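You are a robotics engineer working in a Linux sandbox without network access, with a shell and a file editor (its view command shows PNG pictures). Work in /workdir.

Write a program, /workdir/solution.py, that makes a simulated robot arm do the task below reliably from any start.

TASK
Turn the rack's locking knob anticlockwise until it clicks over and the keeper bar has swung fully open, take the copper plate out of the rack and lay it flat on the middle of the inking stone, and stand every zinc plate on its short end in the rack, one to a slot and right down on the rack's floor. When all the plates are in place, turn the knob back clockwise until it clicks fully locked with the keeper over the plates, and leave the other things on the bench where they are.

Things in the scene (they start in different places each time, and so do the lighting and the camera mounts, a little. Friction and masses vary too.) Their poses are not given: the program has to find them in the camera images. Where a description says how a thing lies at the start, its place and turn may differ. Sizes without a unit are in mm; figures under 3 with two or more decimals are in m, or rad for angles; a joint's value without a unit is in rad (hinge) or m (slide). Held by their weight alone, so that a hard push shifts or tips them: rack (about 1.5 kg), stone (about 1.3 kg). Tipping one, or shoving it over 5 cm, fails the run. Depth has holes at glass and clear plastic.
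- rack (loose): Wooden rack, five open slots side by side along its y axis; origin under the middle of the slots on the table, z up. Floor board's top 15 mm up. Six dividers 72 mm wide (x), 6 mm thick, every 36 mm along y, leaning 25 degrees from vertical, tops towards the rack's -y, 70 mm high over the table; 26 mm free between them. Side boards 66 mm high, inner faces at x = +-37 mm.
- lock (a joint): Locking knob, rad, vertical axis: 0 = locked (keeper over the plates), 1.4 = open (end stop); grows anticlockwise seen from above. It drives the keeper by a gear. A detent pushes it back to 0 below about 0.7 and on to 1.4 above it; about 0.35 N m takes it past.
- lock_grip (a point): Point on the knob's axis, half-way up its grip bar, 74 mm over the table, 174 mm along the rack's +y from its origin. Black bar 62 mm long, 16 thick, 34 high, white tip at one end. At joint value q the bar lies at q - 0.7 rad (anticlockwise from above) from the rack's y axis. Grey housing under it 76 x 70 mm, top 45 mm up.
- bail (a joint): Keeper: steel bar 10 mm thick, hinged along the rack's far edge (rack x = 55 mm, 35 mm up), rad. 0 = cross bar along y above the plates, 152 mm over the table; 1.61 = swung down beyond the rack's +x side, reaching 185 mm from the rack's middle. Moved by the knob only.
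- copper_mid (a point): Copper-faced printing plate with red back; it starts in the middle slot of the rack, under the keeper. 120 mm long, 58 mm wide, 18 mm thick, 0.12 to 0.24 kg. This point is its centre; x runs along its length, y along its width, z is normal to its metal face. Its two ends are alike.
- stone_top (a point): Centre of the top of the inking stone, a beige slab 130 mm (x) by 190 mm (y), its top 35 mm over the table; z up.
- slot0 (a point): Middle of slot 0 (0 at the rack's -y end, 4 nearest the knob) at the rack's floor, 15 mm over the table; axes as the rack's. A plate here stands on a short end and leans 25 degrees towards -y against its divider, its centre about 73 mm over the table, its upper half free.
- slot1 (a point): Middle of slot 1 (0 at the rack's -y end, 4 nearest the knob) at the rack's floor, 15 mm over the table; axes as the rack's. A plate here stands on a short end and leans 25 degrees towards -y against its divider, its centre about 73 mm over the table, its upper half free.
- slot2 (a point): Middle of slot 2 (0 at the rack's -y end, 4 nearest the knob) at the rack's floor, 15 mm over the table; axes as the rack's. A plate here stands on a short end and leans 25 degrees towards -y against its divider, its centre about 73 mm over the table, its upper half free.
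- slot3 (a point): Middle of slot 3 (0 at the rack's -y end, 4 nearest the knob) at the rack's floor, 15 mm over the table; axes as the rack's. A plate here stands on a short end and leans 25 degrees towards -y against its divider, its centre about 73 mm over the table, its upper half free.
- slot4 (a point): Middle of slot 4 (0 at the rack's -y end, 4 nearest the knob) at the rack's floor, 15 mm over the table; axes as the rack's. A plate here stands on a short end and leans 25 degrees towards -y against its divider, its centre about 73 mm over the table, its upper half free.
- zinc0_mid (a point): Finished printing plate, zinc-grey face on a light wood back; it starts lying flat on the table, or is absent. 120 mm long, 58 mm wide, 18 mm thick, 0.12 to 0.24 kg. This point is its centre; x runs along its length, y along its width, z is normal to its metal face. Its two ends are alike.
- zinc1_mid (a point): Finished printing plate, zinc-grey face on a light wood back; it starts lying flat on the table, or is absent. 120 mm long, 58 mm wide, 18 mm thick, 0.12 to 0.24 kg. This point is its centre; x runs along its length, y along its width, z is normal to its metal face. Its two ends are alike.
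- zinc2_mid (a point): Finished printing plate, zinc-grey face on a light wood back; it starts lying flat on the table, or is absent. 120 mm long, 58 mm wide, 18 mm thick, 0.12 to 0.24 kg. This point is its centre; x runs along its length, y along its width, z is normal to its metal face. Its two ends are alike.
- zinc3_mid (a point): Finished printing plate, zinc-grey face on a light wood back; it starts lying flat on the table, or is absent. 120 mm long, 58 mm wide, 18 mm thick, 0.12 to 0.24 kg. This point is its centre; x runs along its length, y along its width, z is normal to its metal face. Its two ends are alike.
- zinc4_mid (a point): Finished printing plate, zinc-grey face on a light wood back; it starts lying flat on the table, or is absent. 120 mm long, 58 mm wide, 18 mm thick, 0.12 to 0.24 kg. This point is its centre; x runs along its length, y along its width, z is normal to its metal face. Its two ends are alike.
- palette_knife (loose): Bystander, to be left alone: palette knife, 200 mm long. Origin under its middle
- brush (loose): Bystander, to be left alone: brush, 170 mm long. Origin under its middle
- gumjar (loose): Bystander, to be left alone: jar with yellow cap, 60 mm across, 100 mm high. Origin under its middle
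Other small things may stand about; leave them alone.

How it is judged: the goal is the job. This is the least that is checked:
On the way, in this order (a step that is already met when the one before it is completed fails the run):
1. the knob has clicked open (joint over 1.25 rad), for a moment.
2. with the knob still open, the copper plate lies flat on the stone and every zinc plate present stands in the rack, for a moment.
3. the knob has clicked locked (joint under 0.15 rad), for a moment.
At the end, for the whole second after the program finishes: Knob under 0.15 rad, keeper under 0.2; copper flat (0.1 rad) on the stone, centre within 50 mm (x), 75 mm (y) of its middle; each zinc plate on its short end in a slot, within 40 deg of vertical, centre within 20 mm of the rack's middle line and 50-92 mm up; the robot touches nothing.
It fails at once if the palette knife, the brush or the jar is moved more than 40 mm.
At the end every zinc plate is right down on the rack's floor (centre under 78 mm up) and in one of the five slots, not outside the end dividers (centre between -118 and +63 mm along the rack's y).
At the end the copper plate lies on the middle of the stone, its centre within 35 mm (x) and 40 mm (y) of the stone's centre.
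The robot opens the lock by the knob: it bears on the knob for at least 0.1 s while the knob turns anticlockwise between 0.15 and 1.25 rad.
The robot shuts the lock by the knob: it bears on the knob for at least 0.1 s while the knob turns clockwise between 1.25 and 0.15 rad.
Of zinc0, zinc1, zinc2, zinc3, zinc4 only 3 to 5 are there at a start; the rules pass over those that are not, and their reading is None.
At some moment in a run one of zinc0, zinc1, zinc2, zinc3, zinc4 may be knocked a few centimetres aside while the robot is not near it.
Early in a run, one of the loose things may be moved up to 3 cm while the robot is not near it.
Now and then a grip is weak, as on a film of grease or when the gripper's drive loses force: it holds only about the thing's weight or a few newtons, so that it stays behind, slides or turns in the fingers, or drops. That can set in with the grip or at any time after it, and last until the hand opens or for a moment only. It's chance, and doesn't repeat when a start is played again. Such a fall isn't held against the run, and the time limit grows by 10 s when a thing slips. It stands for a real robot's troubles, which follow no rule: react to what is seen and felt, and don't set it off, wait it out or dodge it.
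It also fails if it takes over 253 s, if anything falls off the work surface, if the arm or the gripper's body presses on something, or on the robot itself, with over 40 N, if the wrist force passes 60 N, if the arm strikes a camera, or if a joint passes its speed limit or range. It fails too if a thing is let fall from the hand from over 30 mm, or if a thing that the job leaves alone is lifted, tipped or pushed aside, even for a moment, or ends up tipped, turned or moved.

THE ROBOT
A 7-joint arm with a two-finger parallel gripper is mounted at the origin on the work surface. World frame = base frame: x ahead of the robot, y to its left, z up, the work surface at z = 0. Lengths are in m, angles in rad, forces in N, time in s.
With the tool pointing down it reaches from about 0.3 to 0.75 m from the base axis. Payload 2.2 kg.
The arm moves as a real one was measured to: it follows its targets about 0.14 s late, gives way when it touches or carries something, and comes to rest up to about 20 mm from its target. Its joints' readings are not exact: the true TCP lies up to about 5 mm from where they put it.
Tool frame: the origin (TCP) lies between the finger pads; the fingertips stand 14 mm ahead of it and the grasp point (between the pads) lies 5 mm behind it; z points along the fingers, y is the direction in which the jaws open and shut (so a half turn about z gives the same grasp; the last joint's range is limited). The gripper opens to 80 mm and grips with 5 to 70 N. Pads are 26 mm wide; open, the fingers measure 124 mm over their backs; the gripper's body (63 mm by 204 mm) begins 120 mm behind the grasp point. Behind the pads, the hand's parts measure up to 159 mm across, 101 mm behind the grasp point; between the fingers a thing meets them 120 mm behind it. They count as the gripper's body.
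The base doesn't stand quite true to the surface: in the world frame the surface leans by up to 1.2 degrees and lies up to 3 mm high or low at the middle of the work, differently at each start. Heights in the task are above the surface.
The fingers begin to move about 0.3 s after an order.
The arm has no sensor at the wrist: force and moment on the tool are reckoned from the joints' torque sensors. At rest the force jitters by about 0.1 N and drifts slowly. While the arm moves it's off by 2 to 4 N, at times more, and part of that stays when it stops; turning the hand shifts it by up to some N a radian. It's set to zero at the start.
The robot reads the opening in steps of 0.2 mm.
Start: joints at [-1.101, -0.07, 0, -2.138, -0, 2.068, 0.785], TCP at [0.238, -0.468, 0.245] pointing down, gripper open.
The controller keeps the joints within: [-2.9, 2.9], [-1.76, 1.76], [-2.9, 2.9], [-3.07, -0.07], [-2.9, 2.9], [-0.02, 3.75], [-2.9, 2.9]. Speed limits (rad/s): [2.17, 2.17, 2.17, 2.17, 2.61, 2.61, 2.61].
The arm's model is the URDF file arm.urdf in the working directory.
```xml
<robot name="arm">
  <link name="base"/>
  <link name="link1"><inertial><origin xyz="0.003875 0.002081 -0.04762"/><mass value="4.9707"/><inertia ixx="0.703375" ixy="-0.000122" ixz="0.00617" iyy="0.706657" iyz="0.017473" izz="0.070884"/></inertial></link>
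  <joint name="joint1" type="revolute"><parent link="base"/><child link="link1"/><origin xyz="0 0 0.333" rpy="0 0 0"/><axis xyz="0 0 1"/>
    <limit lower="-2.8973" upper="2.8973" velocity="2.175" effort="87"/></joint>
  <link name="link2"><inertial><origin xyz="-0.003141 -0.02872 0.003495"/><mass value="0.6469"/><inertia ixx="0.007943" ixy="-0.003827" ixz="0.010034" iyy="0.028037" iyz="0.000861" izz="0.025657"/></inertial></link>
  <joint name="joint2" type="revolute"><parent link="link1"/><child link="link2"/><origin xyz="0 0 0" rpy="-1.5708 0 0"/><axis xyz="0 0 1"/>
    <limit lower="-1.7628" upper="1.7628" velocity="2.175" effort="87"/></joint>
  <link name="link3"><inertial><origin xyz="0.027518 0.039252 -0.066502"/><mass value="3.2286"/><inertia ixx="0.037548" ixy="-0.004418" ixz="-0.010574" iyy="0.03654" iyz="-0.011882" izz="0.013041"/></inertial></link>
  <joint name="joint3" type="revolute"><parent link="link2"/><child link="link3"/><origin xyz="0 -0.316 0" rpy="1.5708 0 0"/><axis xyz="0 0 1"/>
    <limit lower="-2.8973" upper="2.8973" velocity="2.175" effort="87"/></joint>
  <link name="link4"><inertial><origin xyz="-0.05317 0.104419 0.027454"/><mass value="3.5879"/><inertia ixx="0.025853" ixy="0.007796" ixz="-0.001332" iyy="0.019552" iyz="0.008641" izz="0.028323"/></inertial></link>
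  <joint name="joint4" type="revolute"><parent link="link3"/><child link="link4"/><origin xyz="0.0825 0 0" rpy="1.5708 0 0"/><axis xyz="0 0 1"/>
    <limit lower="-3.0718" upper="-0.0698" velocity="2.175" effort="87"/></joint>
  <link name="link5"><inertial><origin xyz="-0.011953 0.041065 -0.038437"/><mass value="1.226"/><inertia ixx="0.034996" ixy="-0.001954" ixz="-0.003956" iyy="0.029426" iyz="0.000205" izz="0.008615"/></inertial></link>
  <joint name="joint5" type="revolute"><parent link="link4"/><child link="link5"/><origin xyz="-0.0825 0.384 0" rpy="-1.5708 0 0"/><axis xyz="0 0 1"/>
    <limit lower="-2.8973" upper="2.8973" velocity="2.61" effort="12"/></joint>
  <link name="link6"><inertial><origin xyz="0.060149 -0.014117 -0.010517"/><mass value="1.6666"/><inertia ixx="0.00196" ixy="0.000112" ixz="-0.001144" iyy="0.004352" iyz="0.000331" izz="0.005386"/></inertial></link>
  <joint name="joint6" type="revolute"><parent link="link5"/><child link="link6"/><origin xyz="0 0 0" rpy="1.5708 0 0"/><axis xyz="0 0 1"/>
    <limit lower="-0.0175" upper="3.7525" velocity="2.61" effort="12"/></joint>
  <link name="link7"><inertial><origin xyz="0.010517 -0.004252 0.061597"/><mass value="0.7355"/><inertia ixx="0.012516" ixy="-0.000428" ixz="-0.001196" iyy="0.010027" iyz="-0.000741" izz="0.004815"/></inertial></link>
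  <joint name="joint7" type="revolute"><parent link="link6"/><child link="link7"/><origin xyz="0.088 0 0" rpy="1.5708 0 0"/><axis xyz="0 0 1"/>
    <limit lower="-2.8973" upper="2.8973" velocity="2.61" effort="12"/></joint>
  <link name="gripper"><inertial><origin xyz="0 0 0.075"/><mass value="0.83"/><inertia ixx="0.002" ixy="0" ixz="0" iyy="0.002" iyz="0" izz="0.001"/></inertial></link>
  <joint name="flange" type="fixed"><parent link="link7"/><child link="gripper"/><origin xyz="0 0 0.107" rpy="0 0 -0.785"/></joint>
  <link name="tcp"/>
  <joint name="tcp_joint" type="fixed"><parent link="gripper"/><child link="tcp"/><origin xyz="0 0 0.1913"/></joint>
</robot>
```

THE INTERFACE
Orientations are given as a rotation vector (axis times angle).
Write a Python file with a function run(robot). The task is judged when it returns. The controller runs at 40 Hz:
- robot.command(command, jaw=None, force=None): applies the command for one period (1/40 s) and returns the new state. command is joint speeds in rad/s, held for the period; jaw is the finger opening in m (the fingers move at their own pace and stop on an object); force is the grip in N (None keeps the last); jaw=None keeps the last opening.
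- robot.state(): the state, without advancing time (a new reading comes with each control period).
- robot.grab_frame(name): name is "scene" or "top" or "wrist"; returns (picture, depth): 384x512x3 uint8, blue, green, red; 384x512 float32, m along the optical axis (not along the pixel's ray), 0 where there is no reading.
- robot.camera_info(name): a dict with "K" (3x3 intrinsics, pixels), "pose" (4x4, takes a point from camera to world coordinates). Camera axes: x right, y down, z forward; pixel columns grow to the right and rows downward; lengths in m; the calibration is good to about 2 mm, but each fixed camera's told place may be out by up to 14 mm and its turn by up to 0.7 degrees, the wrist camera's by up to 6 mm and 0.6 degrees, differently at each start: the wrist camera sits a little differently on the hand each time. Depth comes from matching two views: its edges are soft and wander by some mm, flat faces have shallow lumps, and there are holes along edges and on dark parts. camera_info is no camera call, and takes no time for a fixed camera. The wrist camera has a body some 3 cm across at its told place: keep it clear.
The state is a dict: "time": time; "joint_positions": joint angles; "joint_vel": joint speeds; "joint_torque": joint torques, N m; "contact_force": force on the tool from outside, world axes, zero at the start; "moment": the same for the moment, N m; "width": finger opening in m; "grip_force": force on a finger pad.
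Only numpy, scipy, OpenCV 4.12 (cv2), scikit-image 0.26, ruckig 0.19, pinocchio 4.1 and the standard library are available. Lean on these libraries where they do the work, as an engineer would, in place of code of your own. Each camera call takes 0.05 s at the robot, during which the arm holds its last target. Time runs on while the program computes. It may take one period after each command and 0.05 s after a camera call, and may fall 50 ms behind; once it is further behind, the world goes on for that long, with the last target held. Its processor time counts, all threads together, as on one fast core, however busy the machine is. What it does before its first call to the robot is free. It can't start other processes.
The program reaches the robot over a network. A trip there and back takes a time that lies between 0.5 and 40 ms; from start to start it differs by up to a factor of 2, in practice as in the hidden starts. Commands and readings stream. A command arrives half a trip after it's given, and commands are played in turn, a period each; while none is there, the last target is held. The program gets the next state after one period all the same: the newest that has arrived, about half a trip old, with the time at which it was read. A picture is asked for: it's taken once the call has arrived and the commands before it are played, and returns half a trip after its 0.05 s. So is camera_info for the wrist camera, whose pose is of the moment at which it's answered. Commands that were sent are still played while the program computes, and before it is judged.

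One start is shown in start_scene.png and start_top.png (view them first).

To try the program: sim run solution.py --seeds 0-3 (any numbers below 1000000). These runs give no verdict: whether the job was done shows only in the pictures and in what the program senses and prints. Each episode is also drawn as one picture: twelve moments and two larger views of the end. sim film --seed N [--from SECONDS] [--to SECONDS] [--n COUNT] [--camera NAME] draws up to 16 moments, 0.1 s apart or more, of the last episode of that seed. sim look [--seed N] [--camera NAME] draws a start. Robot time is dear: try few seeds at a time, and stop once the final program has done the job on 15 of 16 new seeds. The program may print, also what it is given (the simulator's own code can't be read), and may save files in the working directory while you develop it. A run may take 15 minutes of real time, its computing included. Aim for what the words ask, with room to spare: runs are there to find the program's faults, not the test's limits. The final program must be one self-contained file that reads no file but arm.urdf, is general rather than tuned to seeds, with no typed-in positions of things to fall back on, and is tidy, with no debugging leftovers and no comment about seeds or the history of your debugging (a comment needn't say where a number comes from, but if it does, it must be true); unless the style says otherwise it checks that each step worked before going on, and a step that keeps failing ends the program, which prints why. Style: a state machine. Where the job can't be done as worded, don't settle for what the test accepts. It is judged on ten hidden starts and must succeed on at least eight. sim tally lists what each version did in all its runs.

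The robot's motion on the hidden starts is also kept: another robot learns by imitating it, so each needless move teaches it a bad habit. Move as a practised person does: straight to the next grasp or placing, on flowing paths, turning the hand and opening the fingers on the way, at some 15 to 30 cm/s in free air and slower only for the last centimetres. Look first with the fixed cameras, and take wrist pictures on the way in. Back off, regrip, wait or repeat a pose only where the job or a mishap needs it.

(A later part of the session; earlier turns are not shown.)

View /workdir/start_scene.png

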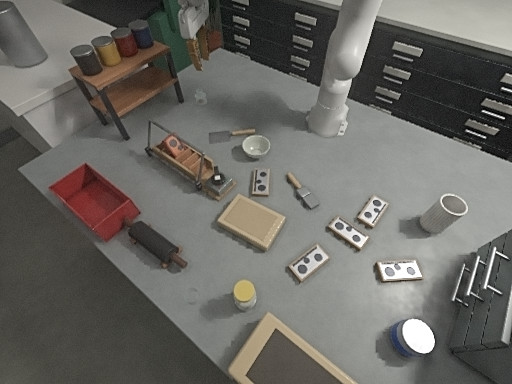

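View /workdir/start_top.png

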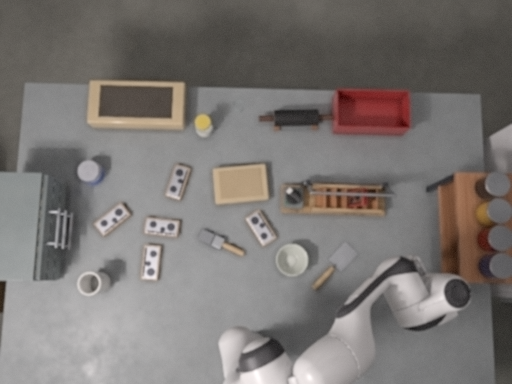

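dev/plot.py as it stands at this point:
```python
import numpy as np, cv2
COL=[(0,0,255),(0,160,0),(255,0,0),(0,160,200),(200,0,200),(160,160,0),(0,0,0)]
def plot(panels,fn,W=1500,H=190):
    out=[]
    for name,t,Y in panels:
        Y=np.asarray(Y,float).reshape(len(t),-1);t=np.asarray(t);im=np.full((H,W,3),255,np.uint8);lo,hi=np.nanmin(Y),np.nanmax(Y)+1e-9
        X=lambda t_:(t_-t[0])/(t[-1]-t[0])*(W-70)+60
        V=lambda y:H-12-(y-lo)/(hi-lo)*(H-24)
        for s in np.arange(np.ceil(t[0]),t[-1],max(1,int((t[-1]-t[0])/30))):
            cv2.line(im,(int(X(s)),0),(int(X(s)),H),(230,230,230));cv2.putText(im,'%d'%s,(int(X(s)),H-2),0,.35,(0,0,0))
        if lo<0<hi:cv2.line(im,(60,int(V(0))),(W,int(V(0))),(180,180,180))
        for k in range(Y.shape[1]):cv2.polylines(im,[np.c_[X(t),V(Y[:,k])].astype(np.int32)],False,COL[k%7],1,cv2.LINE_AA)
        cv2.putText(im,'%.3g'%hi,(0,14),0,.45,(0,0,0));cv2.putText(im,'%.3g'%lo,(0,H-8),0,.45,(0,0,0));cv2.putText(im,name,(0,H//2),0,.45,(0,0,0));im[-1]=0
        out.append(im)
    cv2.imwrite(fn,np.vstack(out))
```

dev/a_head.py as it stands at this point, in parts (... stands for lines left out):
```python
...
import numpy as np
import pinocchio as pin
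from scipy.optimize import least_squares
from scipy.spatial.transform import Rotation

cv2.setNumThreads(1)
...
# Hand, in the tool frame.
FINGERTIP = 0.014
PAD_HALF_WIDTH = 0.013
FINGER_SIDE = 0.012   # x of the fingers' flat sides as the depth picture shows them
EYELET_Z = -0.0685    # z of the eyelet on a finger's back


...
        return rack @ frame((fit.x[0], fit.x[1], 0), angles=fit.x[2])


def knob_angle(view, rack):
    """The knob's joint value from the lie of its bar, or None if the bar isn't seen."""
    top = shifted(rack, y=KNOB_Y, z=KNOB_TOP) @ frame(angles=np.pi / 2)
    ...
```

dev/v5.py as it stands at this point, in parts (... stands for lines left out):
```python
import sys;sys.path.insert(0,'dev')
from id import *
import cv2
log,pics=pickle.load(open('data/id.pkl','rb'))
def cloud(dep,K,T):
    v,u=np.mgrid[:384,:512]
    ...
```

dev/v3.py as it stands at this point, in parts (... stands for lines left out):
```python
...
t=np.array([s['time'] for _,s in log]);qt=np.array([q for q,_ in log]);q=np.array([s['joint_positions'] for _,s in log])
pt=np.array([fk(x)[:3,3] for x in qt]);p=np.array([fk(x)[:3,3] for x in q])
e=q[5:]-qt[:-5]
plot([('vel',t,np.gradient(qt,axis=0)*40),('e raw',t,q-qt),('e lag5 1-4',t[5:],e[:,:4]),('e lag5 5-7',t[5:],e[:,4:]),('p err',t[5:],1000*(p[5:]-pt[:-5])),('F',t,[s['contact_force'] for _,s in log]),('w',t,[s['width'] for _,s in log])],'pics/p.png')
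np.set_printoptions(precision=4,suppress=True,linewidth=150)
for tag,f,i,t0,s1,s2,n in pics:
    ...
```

```bash
cd /workdir; sed -i 's/^FINGER_SIDE = 0.012   #/FINGER_SIDE = 0.0115  #/; s/^EYELET_Z = -0.0685 /EYELET_Z = -0.0692 /' dev/a_head.py
cat > dev/b_motion.py <<'E'

# -------------------------------------------------------------------------------------- motion

POINTING_DOWN = np.diag([1.0, -1.0, -1.0])


def hand_pose(vector):
    """Tool pose from (x, y, z, heading, tilt, roll); a positive tilt points the fingers ahead."""
    pose = np.eye(4)
    pose[:3, :3] = pin.rpy.rpyToMatrix(vector[5], -vector[4], vector[3]) @ POINTING_DOWN
    pose[:3, 3] = vector[:3]
    return pose


def hand_vector(pose):
    """The inverse of hand_pose, with the heading wound as the last joint's range needs it."""
    roll, pitch, yaw = pin.rpy.matrixToRpy(pose[:3, :3] @ POINTING_DOWN)
    middle = np.arctan2(pose[1, 3], pose[0, 3]) + np.pi / 4
    return np.r_[pose[:3, 3], middle + wrapped(yaw - middle), -pitch, roll]


@dataclass
class Leg:
    pose: np.ndarray
    speed: float
    blend: float = 0.5       # time over which the corner at its start is rounded
    turn_rate: float = 1.0


class Path:
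    """Straight legs in hand-vector space, each change of velocity spread smoothly over a time."""

    def __init__(self, start):
        self.base, self.drift = start, np.zeros(6)
        self.corners = []   # (time, change of velocity, blend time)
        self.end = 0.0

    def at(self, time):
        vector = self.base + self.drift * time
        for when, change, blend in self.corners:
            u = np.clip((time - when) / blend + 0.5, 0, 1)
            ramp = blend * (u * u / 2 + (np.cos(2 * np.pi * u) - 1) / (4 * np.pi ** 2))
            vector = vector + change * (ramp + max(0.0, time - when - blend / 2))
        return vector

    def follow(self, now, legs, append=False, stop=0.35):
        """Blend into new legs, at once or after the present ones; returns their end times."""
        time = max(now + (legs[0].blend if legs else stop) / 2, self.end if append else 0.0)
        corners, self.corners = self.corners, []
        for when, change, blend in corners:
            if when + blend / 2 <= now:
                self.base, self.drift = self.base - change * when, self.drift + change
            elif when - blend / 2 < now or (append and when < time):
                self.corners.append((when, change, blend))
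        velocity = self.drift + sum(change for _, change, _ in self.corners)
        vector = self.base + velocity * time - sum(change * when for when, change, _ in self.corners)
        ends = []
        for leg in legs:
            move = hand_vector(leg.pose) - vector
            duration = max(np.linalg.norm(move[:3]) / leg.speed,
                           np.linalg.norm(move[3:]) / leg.turn_rate, 0.15)
            self.corners.append((time, move / duration - velocity, min(leg.blend, 2 * (time - now))))
            time, vector, velocity = time + duration, vector + move, move / duration
            ends.append(time)
        self.corners.append((time, -velocity, stop))
        self.end = time
        return ends

    @property
    def rest(self):
        return max((when + blend / 2 for when, _, blend in self.corners), default=0.0)


class Kinematics:
    LOW = np.array([-2.75, -1.6, -2.75, -2.9, -2.75, 0.15, -2.8])
    HIGH = np.array([2.75, 1.6, 2.75, -0.45, 2.75, 3.6, 2.8])

    def __init__(self):
        self.model = pin.buildModelFromUrdf('arm.urdf')
        self.data = self.model.createData()
        self.tcp, self.flange = self.model.getFrameId('tcp'), self.model.getFrameId('gripper')

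    def pose(self, q):
        pin.framesForwardKinematics(self.model, self.data, q)
        return self.data.oMf[self.tcp].homogeneous.copy()

    def jacobian(self, q, link):
        return pin.computeFrameJacobian(self.model, self.data, q, link, pin.LOCAL_WORLD_ALIGNED)

    def skeleton(self, q):
        """Points along the arm's links from the shoulder to the flange."""
        self.pose(q)
        joints = np.array([link.translation for link in (*self.data.oMi[2:], self.data.oMf[self.flange])])
        return np.linspace(joints[:-1], joints[1:], 6).reshape(-1, 3)

    def solve(self, pose, q, rounds):
        """Damped inverse kinematics; the spare freedom keeps the elbow up as the hand moves."""
        for _ in range(rounds):
            now = self.pose(q)
            error = np.r_[pose[:3, 3] - now[:3, 3], pin.log3(pose[:3, :3] @ now[:3, :3].T)]
            size = np.linalg.norm(error)
            if size < 1e-6:
                break
            error *= min(1.0, 0.3 / size)
            jacobian = self.jacobian(q, self.tcp)
            spare = -np.eye(7)[2] * q[2] * min(0.8, 4 * size)
            step = np.linalg.solve(jacobian @ jacobian.T + 2e-4 * np.eye(6), error - jacobian @ spare)
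            q = np.clip(q + spare + jacobian.T @ step, self.LOW, self.HIGH)
        return q

    def room(self, pose):
        """The least distance of a joint from its limits at a tool pose; -1 if out of reach."""
        vector = hand_vector(pose)
        bearing = np.arctan2(vector[1], vector[0])
        q = self.solve(pose, np.array([bearing, 0.2, 0, -2.1, 0, 2.3, np.pi / 4 + bearing - vector[3]]), 20)
        if np.abs(self.pose(q) - pose).max() > 0.002:
            return -1.0
        return np.minimum(q - self.LOW, self.HIGH - q).min()


class Arm:
    """Makes the soft, sticky arm follow a Path, by leading its target with the torque needed."""

    # The arm's springs, dampers and friction, matched to its measured response.
    JOINT_SPRING = np.diag([40.0, 30, 50, 25, 35, 25, 10])
    JOINT_DAMPER = np.diag([4.0, 6, 5, 5, 3, 2, 1])
    FLANGE_SPRING = np.diag([400.0] * 3 + [15] * 3)
    FLANGE_DAMPER = np.diag([37.0] * 3 + [2] * 3)
    FRICTION = np.array([0.9, 1.4, 0.65, 0.9, 1.1, 0.5, 0.4])
    SAG = np.array([0.0, -1.0, 0.0, 0.48, 0.0, -0.05, 0.09])
    DELAY = 0.034
    TOP_SPEED = 0.85 * np.array([2.17] * 4 + [2.61] * 3)
    EXPOSURE = 0.05

    def __init__(self, robot, kinematics):
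        self.robot, self.kinematics = robot, kinematics
        self.state = robot.state()
        self.history = deque([self.state], maxlen=12)
        self.target = self.state['joint_positions'].copy()
        self.wanted, self.velocity = self.target.copy(), np.zeros(7)
        self.path = Path(hand_vector(self.pose))
        self.clock = self.wanted_at = 0.0
        self.trim, self.rub = np.zeros(7), np.zeros(7)
        self.jaw = self.grip = None
        self.load = 0.0         # weight carried
        self.yielding = False   # in contact: don't fight the position error

    @property
    def pose(self):
        return self.kinematics.pose(self.state['joint_positions'])

    @property
    def width(self):
        return self.state['width']

    def force(self, periods=3):
        return np.mean([state['contact_force'] for state in list(self.history)[-periods:]], 0)

    def step(self, lead=0.0):
        """One control period; `lead` runs the target ahead for a hold that is about to come."""
        kin = self.kinematics
        self.clock += DT
        error = (self.wanted + (self.clock - DT - self.wanted_at - self.DELAY) * self.velocity
                 - self.state['joint_positions'])
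        span = self.clock - self.wanted_at
        q = kin.solve(hand_pose(self.path.at(self.clock)), self.wanted, 3)
        velocity = (q - self.wanted) / span
        acceleration = np.clip((velocity - self.velocity) / span, -5, 5)
        self.wanted, self.velocity, self.wanted_at = q, velocity, self.clock

        jacobian = kin.jacobian(q, kin.flange)
        spring = self.JOINT_SPRING + jacobian.T @ self.FLANGE_SPRING @ jacobian
        damper = self.JOINT_DAMPER + jacobian.T @ self.FLANGE_DAMPER @ jacobian
        firmness = 0.0 if self.yielding else 1.0
        self.trim = np.clip(self.trim + firmness * 2.0 * DT * spring @ error, -self.FRICTION, self.FRICTION)
        self.rub += 0.5 * (np.tanh((velocity + firmness * 5 * error) / 0.03) - self.rub)
        torque = (damper @ velocity + 0.9 * self.FRICTION * self.rub + self.trim
                  + self.SAG * min(1.0, self.clock / 0.5)
                  + pin.rnea(kin.model, kin.data, q, velocity, acceleration)
                  - pin.computeGeneralizedGravity(kin.model, kin.data, q)
                  + kin.jacobian(q, kin.tcp)[2] * self.load)
        target = q + lead * velocity + firmness * 0.6 * error + np.linalg.solve(spring, torque)
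        command = np.clip((target - self.target) / DT, -self.TOP_SPEED, self.TOP_SPEED)
        self.target += command * DT
        self.state = self.robot.command(command, jaw=self.jaw, force=self.grip)
        self.history.append(self.state)

    def go(self, legs, append=False):
        return self.path.follow(self.clock, legs, append)

    def halt(self):
        self.path.follow(self.clock, [], stop=0.25)

    def run(self, until=None, unless=lambda: False):
        """Follow the path up to a time, by default to its end; False if cut short by `unless`."""
        while self.clock < (self.path.rest if until is None else until):
            self.step()
            if unless():
                return False
        return True

    def picture(self, camera):
        """A picture taken without stopping, and the tool's pose when it was taken."""
        self.step(lead=self.EXPOSURE / 2)
        before = self.state
        picture, depth = self.robot.grab_frame(camera)
        self.state = self.robot.state()
        elapsed = self.state['time'] - before['time']
        self.clock += np.clip(elapsed, self.EXPOSURE, 0.08)
        q = before['joint_positions'] + before['joint_vel'] * max(0.0, elapsed - self.EXPOSURE)
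        return picture, depth, self.kinematics.pose(q)

E
cat > dev/c_job.py <<'E'

# ------------------------------------------------------------------------------------ planning

FREE, NEAR, SLOW = 0.27, 0.12, 0.06   # speeds: in free air, close to things, the last centimetres
GRIP_PLATE, GRIP_KNOB = 60.0, 45.0
PLATE_WEIGHT = 1.8
WIDE = 0.074                          # finger opening around a plate


def hand_clearance(points, pose, opening):
    """Distance from the nearest point to the hand, whose large parts are taken oversize."""
    local = to_local(pose, points)
    local = local[(np.abs(local - (0, 0, -0.16)) < (0.13, 0.15, 0.21)).all(1)]
    local[:, 1] = np.abs(local[:, 1])
    thickness = np.clip(0.003 + 0.42 * (FINGERTIP - local[:, 2]), 0.003, 0.042)
    fingers = np.maximum.reduce([np.abs(local[:, 0]) - PAD_HALF_WIDTH, local[:, 2] - FINGERTIP,
                                 opening / 2 - local[:, 1], local[:, 1] - opening / 2 - thickness])
    body = box_distance(local, np.array([[0, 0, -0.17], [0, 0, -0.28], [0.06, 0, -0.18]]),
                        np.array([[0.042, 0.112, 0.055], [0.07, 0.07, 0.08], [0.035, 0.05, 0.035]]))
    return np.minimum(fingers, body).min(initial=0.03)


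def grasp_on(plate, tilt, inset):
    """Hand pose across a plate's width, fingertips `inset` from its centre and short of its back."""
    tips = (-inset, 0, 0.003 - PLATE[2] / 2 + PAD_HALF_WIDTH * np.sin(tilt))
    return shifted(plate @ hand_pose((*tips, 0, tilt, 0)), z=-FINGERTIP)


def grasp_tilt(held):
    """The `tilt` of grasp_on, from a plate's pose in the tool frame."""
    return np.arctan2(held[2, 0], held[0, 0])


def slot_pose(rack, slot, lean=LEAN, height=RACK_FLOOR + 0.0038):
    """A plate with the middle of its lower end at a height in a slot's middle plane."""
    foot = (0, SLOT_Y[slot] - (height - RACK_FLOOR) * np.tan(LEAN), height)
    upright = plane_frame(foot, (0, np.cos(lean), np.sin(lean)), (0, 0, -1))
    return shifted(rack @ upright, x=-PLATE[0] / 2)


def slot_of(rack, plate):
    """The slot that a plate's lower end is in, or None, and whether the plate is right down."""
    local = inverse(rack) @ plate
    down = local[:3, 0] * -np.sign(local[2, 0])
    x, y, z = local[:3, 3] + down * PLATE[0] / 2
    offsets = np.abs(SLOT_Y - y - (z - RACK_FLOOR) * np.tan(LEAN))
    if abs(x) > 0.02 or z > 0.06 or offsets.min() > 0.014 or down[2] > -np.cos(0.68):
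        return None, False
    return int(offsets.argmin()), local[2, 3] < 0.077


@dataclass
class Grasp:
    plate: np.ndarray
    pose: np.ndarray
    opening: float
    cost: float


def plan_grasp(kinematics, plates, obstacles, near):
    """The best way to take one of the plate poses by its -x end, or None.

    Clearance counts most, then room in the joints, then a short move from the pose `near`.
    """
    best = None
    for plate in plates:
        local = to_local(plate, obstacles)
        others = obstacles[(np.abs(local) > PLATE / 2 + 0.005).any(1) & (np.linalg.norm(local, axis=1) < 0.4)]
        for tilt, inset, opening, price in ((30, 18, WIDE, 0), (30, 34, WIDE, 0.4), (22, 18, WIDE, 0.5),
                                            (40, 18, WIDE, 0.6), (30, 18, 0.067, 1.0),
                                            (30, 34, 0.067, 1.3), (22, 44, 0.067, 1.8)):
            pose = grasp_on(plate, np.radians(tilt), inset / 1000)
            move = hand_vector(pose) - hand_vector(near)
            cost = price + np.linalg.norm(move[:3]) + 0.5 * abs(move[3])
            if pose[2, 2] > -np.cos(0.85) or abs(pose[2, 1]) > 0.55 or (best and cost >= best.cost):
                continue
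            clearance = hand_clearance(others, pose, opening)
            room = min(kinematics.room(pose), kinematics.room(shifted(pose, z=-0.085)))
            cost += 400 * max(0, 0.009 - clearance) + 8 * max(0, 0.3 - room)
            if clearance > -0.004 and room > 0.03 and (best is None or cost < best.cost):
                best = Grasp(plate, pose, opening, cost)
    return best


HAND_OUTLINE = np.vstack([grid([-0.013, 0.013], [-0.04, 0.04], [FINGERTIP]), grid([0], [-0.07, 0.07], [-0.05]),
                          grid([-0.032, 0.032], np.linspace(-0.1, 0.1, 5), [-0.12]), [[0.085, 0.025, -0.155]]])
PLATE_OUTLINE = grid([-0.5, 0, 0.5], [-0.5, 0.5], [-0.5]) * PLATE


def arc(start, goal, obstacles, held=None):
    """Legs from start to goal on an arc just high enough for the hand and what it holds."""
    a, b = hand_vector(start), hand_vector(goal)
    length = np.linalg.norm((b - a)[:2])
    if length < 0.06:
        return [Leg(goal, NEAR)]
    cell = 0.01
    shape = np.ceil(np.ptp(BENCH, axis=0) / cell).astype(int)

    def cells(points):
        return tuple(np.clip(((points[:, :2] - BENCH[0]) / cell).astype(int), 0, shape - 1).T)

    relief = np.zeros(shape, np.float32)
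    np.maximum.at(relief, cells(obstacles), obstacles[:, 2])
    relief = cv2.dilate(relief, cv2.getStructuringElement(cv2.MORPH_ELLIPSE, (7, 7)))
    outline = HAND_OUTLINE if held is None else np.vstack([HAND_OUTLINE, to_world(held, PLATE_OUTLINE)])
    shares = np.linspace(0, 1, 31)
    probes = [to_world(hand_pose(a + share * (b - a)), outline) for share in shares]
    lack = np.array([max(0.0, (relief[cells(p)] + 0.025 - p[:, 2]).max()) for p in probes])
    edge = min(0.33, 0.12 / length)
    rise = np.minimum(1, np.minimum(shares, 1 - shares) / edge)
    lack -= np.where(shares < 0.5, lack[0], lack[-1]) * (1 - rise)
    height = np.clip((lack / np.maximum(rise, 0.4)).max(), min(0.03, 0.06 * length), 0.15)
    return [Leg(raised(hand_pose(a + share * (b - a)), height), FREE, 0.6) for share in (edge, 1 - edge)] \
        + [Leg(goal, FREE, 0.6)]


# --------------------------------------------------------------------------------- the machine

class Job:
    """The state machine. Each state is a method that returns the next state, or None at the end."""

    TRIES = 6

    def __init__(self, robot):
        kinematics, self.rack_model = Kinematics(), RackModel()
        self.robot, self.arm = robot, Arm(robot, kinematics)
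        self.mount = self.wrist_intrinsics = self.scene_intrinsics = self.scene_pose = None
        self.table = self.rack = self.stone = None
        self.fixtures = self.obstacles = None
        self.zinc_count, self.lying = 0, []
        self.racked = {}           # slot -> pose of the zinc plate in it
        self.copper = None         # pose of the copper plate while it is still to be moved
        self.stray = None          # pose of a zinc plate that a mishap has left somewhere
        self.unlocked = False
        self.grasp = self.held = self.lost_at = None
        self.exit = self.arm.pose  # where the move that is under way ends
        self.mishaps = 0

    def run(self):
        state = self.survey
        while state:
            state = state()

    def mishap(self, what):
        self.mishaps += 1
        print(f"{self.arm.state['time']:.1f} s: {what}")
        if self.mishaps >= self.TRIES:
            raise Failed(f'{self.TRIES} mishaps in one step, the last: {what}')

    # Looking

    def look_wrist(self):
        picture, depth, tool = self.arm.picture('wrist')
        view = View(picture, depth, self.wrist_intrinsics, tool @ self.mount).level(self.table)
        return view, tool

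    def look_scene(self):
        """Note the flat plates and the obstacles as the scene camera sees them now."""
        picture, depth, tool = self.arm.picture('scene')
        view = View(picture, depth, self.scene_intrinsics, self.scene_pose, stride=2).level(self.table)
        self.note_bench(view, tool)

    def note_bench(self, view, tool):
        self.lying = [shifted(match.pose, z=-PLATE[2] / 2) for match in slabs_on_bench(view, PLATE, 0.5)]
        points = view.points[(view.heights > 0.008) & on_bench(view.points)]
        links = self.arm.kinematics.skeleton(self.arm.state['joint_positions'])
        points = points[cKDTree(links).query(points)[0] > 0.14]
        points = points[box_distance(to_local(tool, points), np.array([[0, 0, -0.05], [0.02, 0, -0.17]]),
                                     np.array([[0.02, 0.08, 0.06], [0.07, 0.11, 0.07]])) > 0.03]
        if self.fixtures is None:
            in_rack = (np.abs(to_local(self.rack, points)[:, :2]) < (0.1, 0.26)).all(1)
            self.fixtures = points[~in_rack & (points[:, 2] > 0.045)]
        self.obstacles = np.vstack([points, self.fixtures[::2]])

    def route(self, goal, held=None):
        """Legs from the end of the move under way to a goal, over everything known."""
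        rack = [grid([-0.045, 0, 0.045], np.linspace(-0.13, 0.11, 9), [0.07]),
                grid([-0.02, 0.02], [KNOB_Y - 0.025, KNOB_Y + 0.025], [KNOB_TOP])]
        if not self.unlocked:
            rack.append(grid([0], np.linspace(-0.155, 0.125, 10), [KEEPER_TOP]))
        points = [self.obstacles, to_world(self.rack, np.vstack(rack))]
        points += [to_world(plate, PLATE_OUTLINE * (1, 1, -1)) for plate in self.racked.values()]
        return arc(self.exit, goal, np.vstack(points), held)

    def update_rack(self, view, reach):
        rack = self.rack_model.fit(view, self.rack, reach)
        if rack is not None:
            self.rack = rack
        return rack is not None

    def update_stone(self, view):
        local = inverse(view.table) @ self.stone
        top = view.table @ frame((*local[:2, 3], STONE[2]), angles=heading(local))
        match = match_rectangle(view, top, STONE, 0.045, 0.2, 0.006)
        if match.cover > 0.25 and match.gaps < 0.1:
            self.stone = match.pose

    def update_held(self, view, tool):
        """Measure how the plate sits between the fingers; False if it can't be made out there."""
        match = fit_plate(view, tool @ self.held, 0.015, 0.1)
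        for match in [match] if match else plates_around(view, tool[:3, 3], 0.11):
            seen = inverse(tool) @ match.pose
            if abs(seen[1, 1]) > 0.97 and abs(seen[1, 3]) < 0.01 and np.linalg.norm(seen[:3, 3]) < 0.075:
                seen = end_for_end(seen) if seen[1, 1] > 0 else seen
                normal = seen[:3, 2] * (1, 0, 1)
                self.held = plane_frame(seen[:3, 3] * (1, 0, 1), normal / np.linalg.norm(normal), seen[:3, 0])
                return True
        return False

    # Feeling and small moves

    def dropped(self):
        return self.arm.width < PLATE[1] - 0.008

    def press_watch(self, direction, limit):
        """A test for a push against `direction` that has built up from now on."""
        idle = self.arm.force(8)
        return lambda: (idle - self.arm.force()) @ direction > limit

    def close_fingers(self, force):
        """Shut the fingers as the move under way ends, and wait until they stand."""
        arm = self.arm
        arm.run(arm.path.rest - 0.25)
        arm.jaw, arm.grip, before = 0.0, force, arm.width
        arm.run()
        arm.yielding = True
        arm.run(arm.clock + 1.5, lambda: arm.width < before - 0.002
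                and abs(arm.width - arm.history[-4]['width']) < 0.0005)

    def let_go(self, opening, away):
        """Open the fingers, look over the bench meanwhile, and start to draw back."""
        arm = self.arm
        arm.jaw, ordered = opening, arm.clock
        arm.run(ordered + 0.1)
        self.look_scene()
        arm.load = 0.0
        arm.run(arm.clock + 1.5, lambda: arm.clock > ordered + 0.35 and arm.width > opening - 0.008)
        self.held = None
        return self.draw_back(shifted(arm.pose, z=-away))

    def draw_back(self, pose):
        self.arm.yielding, self.exit = False, pose
        return self.arm.go([Leg(pose, NEAR, 0.35)])[0]

    # States

    def survey(self):
        """Calibrate the wrist camera, and find the rack, the stone and the plates."""
        robot, tool = self.robot, self.arm.pose
        wrist, scene = robot.camera_info('wrist'), robot.camera_info('scene')
        self.wrist_intrinsics, self.scene_intrinsics = wrist['K'], scene['K']
        self.mount = wrist_mount(*robot.grab_frame('wrist'), wrist['K'], inverse(tool) @ wrist['pose'],
                                 self.arm.width)
        for _ in range(3):
            shot = (*robot.grab_frame('scene'), scene['K'])
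            told = View(*shot, scene['pose']).level(np.eye(4), (0.04, 0.015, 0.006, 0.004))
            error = to_world(told.table, np.r_[BENCH.mean(0), 0])[2]
            self.scene_pose, self.table = raised(scene['pose'], -error), raised(told.table, -error)
            view = View(*shot, self.scene_pose, stride=2).level(self.table)
            self.rack, stones = self.rack_model.search(view), slabs_on_bench(view, STONE, 0.35)
            if self.rack is not None and stones:
                self.stone, self.copper = stones[0].pose, slot_pose(self.rack, 2, LEAN + 0.1)
                self.note_bench(view, tool)
                self.zinc_count = len(self.lying)
                if 3 <= self.zinc_count <= len(SLOT_Y):
                    return self.turn_knob
        raise Failed('the scene camera does not show the rack, the stone and 3 to 5 zinc plates')

    def knob_grasp(self, angle):
        return self.rack @ hand_pose((0, KNOB_Y, 0.064 + FINGERTIP, np.pi / 2 + angle - KNOB_OPEN / 2, 0, 0))

    def turn_knob(self):
        """Turn the knob from the end it stands at to the other one."""
        arm, opening = self.arm, 0.040
        start, goal = (KNOB_OPEN, 0.0) if self.unlocked else (0.0, KNOB_OPEN)
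        above = 0.105 if not self.unlocked else 0.08
        ends = arm.go(self.route(raised(self.knob_grasp(start), above))
                      + [Leg(raised(self.knob_grasp(start), 0.05), NEAR, 0.6)], append=True)
        arm.run(ends[0] - 0.3)
        arm.jaw = opening
        arm.run(ends[-2] + 0.05)
        view, _ = self.look_wrist()
        angle = knob_angle(view, self.rack) if self.update_rack(view, 0.042) else None
        if angle is None:
            self.mishap('the wrist camera does not show the rack and its knob')
            self.draw_back(raised(self.knob_grasp(start), above + 0.03))
            return self.turn_knob
        grasp = self.knob_grasp(start if abs(angle - start) < 0.15 else angle)
        ends = arm.go([Leg(raised(grasp, 0.04), NEAR, 0.3), Leg(grasp, SLOT_SPEED, 0.3)])
        arm.run(ends[0])
        if not arm.run(arm.path.rest - 0.25, self.press_watch((0, 0, -1), 9)):
            self.mishap('the fingers met something on the way to the knob')
            self.draw_back(raised(grasp, above))
            return self.turn_knob
        self.close_fingers(GRIP_KNOB)
        if abs(arm.width - KNOB_BAR[1]) < 0.008:
            arm.go([Leg(self.knob_grasp(goal), SLOW, 0.4, turn_rate=1.1)])
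            arm.run()
        arm.run(self.let_go(opening - 0.004, 0.085) - 0.15)
        view, _ = self.look_wrist()
        self.update_rack(view, 0.012)
        angle = knob_angle(view, self.rack)
        if angle is None or abs(angle - goal) > 0.13:
            self.mishap('the knob has not clicked over')
            return self.turn_knob
        self.unlocked, self.mishaps = not self.unlocked, 0
        return self.choose if self.unlocked else self.finish

    def choose(self):
        """Pick the next plate and the grasp on it, or go on to lock up."""
        if self.copper is not None:
            plates = [self.copper]
        elif self.stray is not None:
            plates = [self.stray]
        elif self.lying:
            plates = self.lying
        elif len(self.racked) < self.zinc_count:
            raise Failed('a zinc plate is missing')
        else:
            return self.turn_knob
        self.grasp = plan_grasp(self.arm.kinematics, plates + [end_for_end(plate) for plate in plates],
                                self.obstacles, self.knob_grasp(KNOB_OPEN / 2))
        if self.grasp is None:
            raise Failed('there is no room to grasp the next plate')
        return self.fetch

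    def fetch(self):
        """Go to the plate, put the grasp right with the wrist camera, and take hold."""
        arm, grasp = self.arm, self.grasp
        ends = arm.go(self.route(shifted(grasp.pose, z=-0.085))
                      + [Leg(shifted(grasp.pose, z=-0.04), NEAR, 0.6)], append=True)
        arm.run(ends[0] - 0.3)
        arm.jaw = grasp.opening
        arm.run(ends[-2] + 0.05)
        view, tool = self.look_wrist()
        match = fit_plate(view, grasp.plate, 0.024, 0.2)
        if match is None:
            self.mishap('the plate is not where it was seen')
            self.lost_at = grasp.plate[:3, 3]
            self.draw_back(shifted(grasp.pose, z=-0.085))
            return self.search
        beyond = (view.heights > 0.006) & (to_local(tool, view.points)[:, 2] > FINGERTIP + 0.015)
        self.grasp = grasp = plan_grasp(arm.kinematics, [match.pose], thinned(view.points[beyond], 2500), tool)
        if grasp is None:
            raise Failed('there is no room to grasp the plate')
        arm.jaw = grasp.opening
        ends = arm.go([Leg(shifted(grasp.pose, z=-0.03), NEAR, 0.3), Leg(grasp.pose, SLOW, 0.3)])
        arm.run(ends[0])
        if not arm.run(arm.path.rest - 0.25, self.press_watch(grasp.pose[:3, 2], 9)):
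            self.mishap('the fingers met something on the way to the plate')
            self.draw_back(shifted(grasp.pose, z=-0.1))
            return self.fetch
        self.close_fingers(GRIP_PLATE)
        if abs(arm.width - PLATE[1]) > 0.006:
            self.mishap('the fingers did not close on the plate')
            self.lost_at = grasp.plate[:3, 3]
            self.let_go(WIDE, 0.085)
            return self.search
        self.held = inverse(grasp.pose) @ grasp.plate
        return self.lift

    def lift(self):
        """Take the plate up, or out along its slot, and see that it has come along."""
        arm, grasp = self.arm, self.grasp
        self.exit = raised(grasp.pose, 0.075)
        if slot_of(self.rack, grasp.plate)[0] is not None:
            out = -(grasp.plate[:3, 0] + slot_pose(self.rack, 0)[:3, 0]) / 2
            self.exit[:3, 3] = grasp.pose[:3, 3] + 0.105 * out
        arm.load, arm.yielding = PLATE_WEIGHT, False
        end = arm.go([Leg(self.exit, 0.14, 0.4)])[0]
        if not arm.run(end - 0.37, self.dropped):
            return self.lose
        if not self.update_held(*self.look_wrist()) or abs(grasp_tilt(self.held @ inverse(grasp.plate) @ grasp.pose)) > 9:
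            return self.lose
        return self.lay if self.copper is not None else self.stand

    def lay(self):
        """Carry the copper plate to the middle of the stone and lay it flat."""
        arm = self.arm

        def flat(turn):
            return shifted(self.stone, z=PLATE[2] / 2) @ frame(angles=turn) @ inverse(self.held)

        def awkwardness(turn):
            swing = hand_vector(flat(turn))[3] - hand_vector(self.exit)[3]
            return (abs(swing) + 200 * max(0, 0.015 - hand_clearance(self.obstacles, raised(flat(turn), 0.02), WIDE))
                    + 8 * max(0, 0.3 - arm.kinematics.room(flat(turn))))

        turn = min(np.pi / 2 * np.arange(4), key=awkwardness)
        ends = arm.go(self.route(raised(flat(turn), 0.075), self.held)
                      + [Leg(raised(flat(turn), 0.035), NEAR, 0.6)], append=True)
        if not arm.run(ends[-2] + 0.05, self.dropped):
            return self.lose
        view, tool = self.look_wrist()
        self.update_stone(view)
        if not self.update_held(view, tool):
            return self.lose
        ends = arm.go([Leg(raised(flat(turn), 0.02), NEAR, 0.3), Leg(raised(flat(turn), -0.002), SLOW, 0.3)])
        arm.run(ends[0])
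        if not arm.run(unless=self.press_watch((0, 0, -1), 7)):
            arm.halt()
        arm.yielding = True
        self.copper = flat(turn) @ self.held
        arm.run(self.let_go(WIDE, 0.075) - 0.3)
        match = fit_plate(self.look_wrist()[0], self.copper)
        if match is None or not self.on_stone(match.pose):
            self.mishap('the copper plate does not lie on the middle of the stone')
            self.lost_at = self.copper[:3, 3]
            return self.search
        self.copper, self.mishaps = None, 0
        return self.choose

    def on_stone(self, plate):
        local = inverse(self.stone) @ plate
        return (np.abs(local[:3, 3] - (0, 0, PLATE[2] / 2)) < (0.02, 0.025, 0.006)).all() and local[2, 2] > 0.997

    def stand(self):
        """Carry a zinc plate to a free slot and slide it down to the rack's floor."""
        arm = self.arm
        slot = min(set(range(len(SLOT_Y))) - set(self.racked), key=lambda k: (k + 1 in self.racked, k))

        def mouth(back, lean=LEAN):
            return shifted(slot_pose(self.rack, slot, lean, 0.06), x=-back) @ inverse(self.held)

        ends = arm.go(self.route(mouth(0.062), self.held) + [Leg(mouth(0.035), SLOW, 0.6)], append=True)
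        if not arm.run(ends[-2] + 0.05, self.dropped):
            return self.lose
        view, tool = self.look_wrist()
        self.update_rack(view, 0.012)
        if not self.update_held(view, tool):
            return self.lose
        seated = slot_pose(self.rack, slot)
        bottom = shifted(seated, x=0.003, z=-0.001) @ inverse(self.held)
        ends = arm.go([Leg(mouth(0.028), SLOW, 0.3), Leg(mouth(0.0), SLOW, 0.2), Leg(bottom, SLOT_SPEED, 0.2)])
        arm.run(ends[0])
        pressed = self.press_watch(seated[:3, 0], 7)
        if not arm.run(unless=lambda: pressed() or self.dropped()):
            arm.halt()
        if not self.dropped() and to_local(seated, (arm.pose @ self.held)[:3, 3])[0] < -0.012:
            self.mishap('the plate caught on the way into its slot')
            self.draw_back(mouth(0.062))
            return self.stand
        arm.yielding = True
        arm.run(self.let_go(WIDE, 0.065) - 0.3)
        view, _ = self.look_wrist()
        self.update_rack(view, 0)
        match = fit_plate(view, slot_pose(self.rack, slot, LEAN + 0.07))
        if match is None or slot_of(self.rack, match.pose) != (slot, True):
            self.mishap('the plate does not stand right down in its slot')
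            self.lost_at = seated[:3, 3]
            return self.search
        self.racked[slot], self.stray, self.mishaps = match.pose, None, 0
        return self.choose

    def lose(self):
        self.arm.halt()
        self.arm.run(self.arm.clock + 1)
        self.look_wrist()
        raise Failed('lost')

    def search(self):
        raise Failed('search')

    def finish(self):
        self.arm.run()


def run(robot):
    try:
        Job(robot).run()
    except Failed as why:
        print(f'Stopped: {why}')
E
sed -i 's/^from scipy.spatial.transform/from scipy.spatial import cKDTree\nfrom scipy.spatial.transform/' dev/a_head.py
sed -i 's/^PLATE_WEIGHT = 1.8/PLATE_WEIGHT = 1.8\nSLOT_SPEED = 0.08/' dev/c_job.py
cat > dev/rec.py <<'E'


# ---- development recorder
import pickle as _p, time as _t, traceback as _tb
class _Rec:
    def __init__(s,r): s.r=r;s.log=[];s.frames=[];s.ev=[];s.job=None;s.t=_t.process_time();s.cpu=[]
    def command(s,c,jaw=None,force=None):
        cpu=_t.process_time()-s.t
        st=s.r.command(c,jaw=jaw,force=force);a=s.job.arm
        s.log.append((st,np.array(c),a.wanted.copy(),a.velocity.copy(),a.trim.copy(),a.yielding,cpu));s.t=_t.process_time();return st
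    def state(s): return s.r.state()
    def camera_info(s,n): return s.r.camera_info(n)
    def grab_frame(s,n): return s.r.grab_frame(n)
def run(robot):
    r=_Rec(robot);job=Job(r);r.job=job
    tag='%.4f'%robot.camera_info('top')['pose'][0,3]
    def ev(*a): r.ev.append((robot.state()['time'],)+a)
    init=View.__init__
    def vinit(s,*a,**k):
        init(s,*a,**k);r.frames.append(dict(t=robot.state()['time'],picture=s.picture,depth=s.depth,K=s.intrinsics,pose=s.pose,table=job.table,rack=job.rack,held=job.held,mount=job.mount,stone=job.stone))
    View.__init__=vinit
    def wrap(o,n,fmt):
        f=o[n] if isinstance(o,dict) else getattr(o,n)
        def g(*a,**k):
            x=f(*a,**k);ev(n,fmt(x,a));return x
        o.__setitem__(n,g) if isinstance(o,dict) else setattr(o,n,g)
    mm=lambda v:np.round(np.asarray(v)*1000,1).tolist()
    G=globals()
    wrap(G,'fit_plate',lambda x,a:x and 'd=%s cover %.2f gaps %.2f spill %.2f rackframe %s nz %.1f'%(mm(to_local(a[1],x.pose[:3,3])),x.cover,x.gaps,x.spill,mm(to_local(job.rack,x.pose[:3,3])),np.degrees(np.arcsin(min(1,x.pose[2,2])))))
    wrap(G,'knob_angle',lambda x,a:x)
    wrap(G,'plan_grasp',lambda x,a:x and 'cost %.2f open %.3f vec %s'%(x.cost,x.opening,np.round(hand_vector(x.pose),3)))
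    wrap(job.rack_model,'fit',lambda x,a:None if x is None else 'd=%s yaw %.3f'%(mm(to_local(a[1],x[:3,3])),heading(inverse(a[1])@x)))
    wrap(job,'update_held',lambda x,a:(x,mm(job.held[:3,3]),round(np.degrees(grasp_tilt(job.held)),1)))
    wrap(job,'mishap',lambda x,a:a[0])
    state=job.survey;seq=[]
    try:
        while state:
            ev('STATE',state.__name__);seq.append('%s@%.0f'%(state.__name__,robot.state()['time']));state=state()
    except Failed as w: print('Stopped:',w)
    except Exception: print(_tb.format_exc())
    print(tag,'zinc',job.zinc_count,'racked',sorted(job.racked),' '.join(seq))
    shots={n:robot.grab_frame(n)[0] for n in ('scene','top')}
    _p.dump(dict(log=r.log,frames=r.frames,ev=r.ev,end=shots),open('data/run_%s.pkl'%tag,'wb'))
E
cat > dev/build.sh <<'E'
cd /workdir; cat dev/a_head.py dev/b_motion.py dev/c_job.py > solution.py; cat solution.py dev/rec.py > dev/run.py
E
sh dev/build.sh
cat > dev/t2.py <<'E'
# surrogate arm + wrist fits on the recorded close-ups
import sys,time,pickle;sys.path.insert(0,'.');sys.path.insert(0,'dev')
from solution import *
from plot import plot
np.set_printoptions(precision=4,suppress=True,linewidth=170)
kin=Kinematics();rm=RackModel()
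log,pics=pickle.load(open('data/id.pkl','rb'))
M=inverse(kin.pose(pics[0][5]['joint_positions']))@pics[0][2]['pose'];M=wrist_mount(*pics[0][1],pics[0][2]['K'],M,.0805)
for k in [0,1,2,3,4,5,6,13]:
    tag,f,i,t0,s1,s2,n=pics[k];s0=log[n-1][1] if n else s1
    q=s0['joint_positions']+s0['joint_vel']*(s1['time']-t0-.05)
    a=time.time();v=View(*f,i['K'],kin.pose(q)@M).level(np.eye(4));b=time.time();r=rm.fit(v,frame((.42,-.335,0),angles=.08),.042);c=time.time()
    print(k,'%.3f %.3f'%(b-a,c-b),None if r is None else (shifted(r,y=.174)[:3,3],heading(r),knob_angle(v,r)))
    if r is not None:
        m=fit_plate(v,slot_pose(r,2,LEAN+.1));print('   ',m and (to_local(r,m.pose[:3,3]),m.cover,m.gaps,m.spill,slot_of(r,m.pose),v.redness(m.pose)),time.time()-c)
    a=time.time();print('   ',[(m.pose[:3,3],round(m.quality,2),v.redness(m.pose)) for m in plates_around(v,np.array([.5,-.15,0]),.25)],time.time()-a)
class Sim:
    def __init__(s,fs,delay):
        s.q=log[0][1]['joint_positions'].copy();s.v=np.zeros(7);s.qt=s.q.copy();s.t=0;s.fs=fs;s.k=Kinematics();s.h=[];s.delay=delay;s.adv(.05)
    def adv(s,T,c=np.zeros(7)):
        k=s.k;J=k.jacobian(s.q,k.flange);K=Arm.JOINT_SPRING+J.T@Arm.FLANGE_SPRING@J;D=Arm.JOINT_DAMPER+J.T@Arm.FLANGE_DAMPER@J
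        Mm=pin.crba(k.model,k.data,s.q);Mm=np.triu(Mm)+np.triu(Mm,1).T+.1*np.eye(7);h=.0025
        for _ in range(round(T/h)):
            s.qt=s.qt+c*h;Fv=np.diag(s.fs*Arm.FRICTION/np.maximum(np.abs(s.v),1e-3))
            s.v=np.linalg.solve(Mm+h*(D+Fv),Mm@s.v+h*(K@(s.qt-s.q)-Arm.SAG*s.fs));s.q=s.q+h*s.v;s.t+=h
            s.h.append(dict(time=s.t,joint_positions=s.q,joint_vel=s.v,width=.08,contact_force=np.zeros(3)))
    def state(s):return s.h[-1-s.delay]
    def command(s,c,jaw=None,force=None):
        s.adv(DT,c);a=s.arm;s.L.append((s.t,s.k.pose(s.state()['joint_positions'])[:3,3]-s.k.pose(a.wanted-a.DELAY*a.velocity)[:3,3],c,np.linalg.norm((s.k.jacobian(s.q,s.k.tcp)@s.v)[:3])));return s.state()
    def grab_frame(s,n):s.adv(.06);return 0,0
P=[]
for fs,dl in [(1,8),(.75,14),(1.3,4)]:
    s=Sim(fs,dl);s.L=[];s.arm=a=Arm(s,kin);H=lambda *v:hand_pose(np.array(v))
    g=H(.42,-.18,.08,.9,0,0);e=a.go(arc(a.pose,raised(g,.1),np.zeros((1,3)))+[Leg(raised(g,.03),NEAR,.6),Leg(g,SLOW,.3)]);a.run(e[-3]+.05);a.picture('w');a.run();a.run(a.clock+.5)
    a.go([Leg(raised(g,.08),NEAR)]);a.run(a.clock+.4);g2=H(.45,.35,.02,1.9,.52,0);e=a.go(arc(raised(g,.08),shifted(g2,z=-.085),np.zeros((1,3)))+[Leg(shifted(g2,z=-.03),NEAR,.6),Leg(g2,SLOW,.3)],True);a.run(e[1]);a.picture('w');a.run();a.run(a.clock+1.5)
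    t=[l[0] for l in s.L];P+=[('err',t,[l[1]*1000 for l in s.L]),('cmd',t,[l[2] for l in s.L]),('v',t,[l[3] for l in s.L])]
plot(P,'pics/p.png',H=150)
E
OMP_NUM_THREADS=1 python dev/t2.py
```

```text
0 0.007 0.042 (array([ 0.4031, -0.1822,  0.004 ]), np.float64(0.03619695893019693), None)
    None 0.008462667465209961
    [(array([ 0.4535, -0.3062,  0.0508]), np.float64(0.46), np.float64(1.3414709998445031)), (array([ 0.4231, -0.27  ,  0.0095]), np.float64(0.34), np.float64(1.4183841714756802)), (array([ 0.312 , -0.0834,  0.0218]), np.float64(0.3), np.float64(1.010149340292881))] 0.0670464038848877
1 0.007 0.033 (array([ 0.4019, -0.1818,  0.0032]), np.float64(0.035901742875590566), np.float64(0.05499999999999994))
    (array([-0.006 , -0.0187,  0.0613]), np.float64(0.37174756244159174), np.float64(0.007478453072906142), np.float64(0.05426259323279617), (None, False), np.float64(1.4978625452153898)) 0.01262664794921875
    [(array([ 0.5687, -0.0711,  0.0132]), np.float64(0.85), np.float64(1.0416893568100685)), (array([ 0.4053, -0.3214,  0.0433]), np.float64(0.51), np.float64(1.4486232370718604)), (array([ 0.4099, -0.3585,  0.0458]), np.float64(0.48), np.float64(1.4241353193637971)), (array([0.548 , 0.0489, 0.0168]), np.float64(0.48), np.float64(1.1334383438343834)), (array([ 0.4018, -0.2809,  0.0357]), np.float64(0.47), np.float64(1.3578767123287672)), (array([0.5499, 0.0652, 0.0316]), np.float64(0.37), np.float64(1.1039765319426336)), (array([ 0.4066, -0.2387,  0.0083]), np.float64(0.25), np.float64(1.2872812744841995))] 0.19755816459655762
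2 0.006 0.029 (array([ 0.4026, -0.1833,  0.0034]), np.float64(0.03273846605848671), np.float64(0.014999999999999791))
    (array([ 0.0001, -0.0298,  0.0703]), np.float64(0.4613385635039907), np.float64(0.010980063049353405), np.float64(0.006816053224357578), (2, np.True_), np.float64(1.3913285933361215)) 0.012119054794311523
    [(array([ 0.4058, -0.286 ,  0.0436]), np.float64(0.34), np.float64(1.3445126751692646)), (array([ 0.406 , -0.3226,  0.0436]), np.float64(0.26), np.float64(1.3874217261094473)), (array([ 0.2835, -0.1496,  0.0037]), np.float64(0.26), np.float64(1.0030929110478783)), (array([ 0.4052, -0.3577,  0.042 ]), np.float64(0.19), np.float64(1.3993548387096775)), (array([ 0.4397, -0.2044,  0.0178]), np.float64(0.18), np.float64(1.1357445520581113)), (array([ 0.4096, -0.2299,  0.0091]), np.float64(0.14), np.float64(1.2814357024007605))] 0.1745615005493164
3 0.008 0.041 (array([ 0.4039, -0.1848,  0.0034]), np.float64(0.04157536060811764), np.float64(0.05499999999999983))
    (array([-0.0011, -0.0453,  0.0944]), np.float64(0.39835188552138057), np.float64(0.009188226748775005), np.float64(0.013525135425740418), (2, np.False_), np.float64(1.3774157482830218)) 0.015030145645141602
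    [(array([ 0.5704, -0.0729,  0.0125]), np.float64(0.81), np.float64(1.0513085908620434)), (array([0.5524, 0.046 , 0.0179]), np.float64(0.71), np.float64(1.1225347559004204)), (array([ 0.3928, -0.1549,  0.0129]), np.float64(0.45), np.float64(1.1262813522355508)), (array([ 0.2887, -0.1496,  0.0042]), np.float64(0.28), np.float64(1.0058604155567394)), (array([ 0.2944, -0.0936, -0.0018]), np.float64(0.25), np.float64(0.9975626269465132))] 0.17056965827941895
4 0.008 0.036 (array([ 0.4053, -0.1847,  0.0036]), np.float64(0.044267433433484576), np.float64(0.0))
    None 0.007810115814208984
    [(array([ 0.5712, -0.0735,  0.0126]), np.float64(0.83), np.float64(1.0546652688333085)), (array([0.5539, 0.0655, 0.0299]), np.float64(0.71), np.float64(1.1312177121771219)), (array([0.5531, 0.0453, 0.0166]), np.float64(0.58), np.float64(1.1316198033465585)), (array([ 0.4197, -0.1544,  0.0114]), np.float64(0.43), np.float64(1.105467068445975)), (array([ 0.2907, -0.1545,  0.005 ]), np.float64(0.25), np.float64(1.0066530743642021))] 0.16528820991516113
5 0.008 0.033 (array([ 0.4056, -0.1839,  0.0037]), np.float64(0.042649229508020976), None)
    None 0.006304740905761719
    [(array([ 0.5708, -0.073 ,  0.0129]), np.float64(0.72), np.float64(1.0512418300653594)), (array([0.5546, 0.0673, 0.0301]), np.float64(0.61), np.float64(1.130248500428449)), (array([ 0.391 , -0.1538,  0.011 ]), np.float64(0.4), np.float64(1.1049084578232056)), (array([ 0.2914, -0.1451,  0.0017]), np.float64(0.29), np.float64(1.0056950010546297))] 0.1646103858947754
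6 0.006 0.028 (array([ 0.4057, -0.1847,  0.0041]), np.float64(0.043785693018867096), np.float64(-0.030000000000000138))
    None 0.007559299468994141
    [(array([0.5542, 0.0677, 0.0307]), np.float64(0.62), np.float64(1.1319641686694342)), (array([ 0.5717, -0.0724,  0.0131]), np.float64(0.36), np.float64(1.0792989762276592)), (array([ 0.3903, -0.2861,  0.0404]), np.float64(0.36), np.float64(1.3662420382165605)), (array([ 0.4381, -0.1498, -0.0041]), np.float64(0.21), np.float64(1.0912981455064195))] 0.1407604217529297
13 0.006 0.037 (array([ 0.407 , -0.1865,  0.002 ]), np.float64(0.03871201324814116), np.float64(-0.015000000000000013))
    (array([-0.0018, -0.0298,  0.0717]), np.float64(0.428401383565493), np.float64(0.020412282429215497), np.float64(0.016109878593205576), (2, np.True_), np.float64(1.4936811406351265)) 0.011638641357421875
    [(array([0.5549, 0.0445, 0.018 ]), np.float64(0.73), np.float64(1.1473139339675433)), (array([0.5552, 0.0632, 0.0286]), np.float64(0.61), np.float64(1.1268456375838927)), (array([ 0.3574, -0.2074, -0.0009]), np.float64(0.49), np.float64(1.074207650273224)), (array([ 0.5718, -0.075 ,  0.0115]), np.float64(0.38), np.float64(1.0620142487046633)), (array([ 0.4175, -0.2467,  0.0081]), np.float64(0.33), np.float64(1.3104639684106614)), (array([ 0.3002, -0.087 ,  0.0008]), np.float64(0.25), np.float64(1.0038620689655173)), (array([ 0.4168, -0.284 ,  0.0336]), np.float64(0.21), np.float64(1.35523159254475))] 0.16907978057861328
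```

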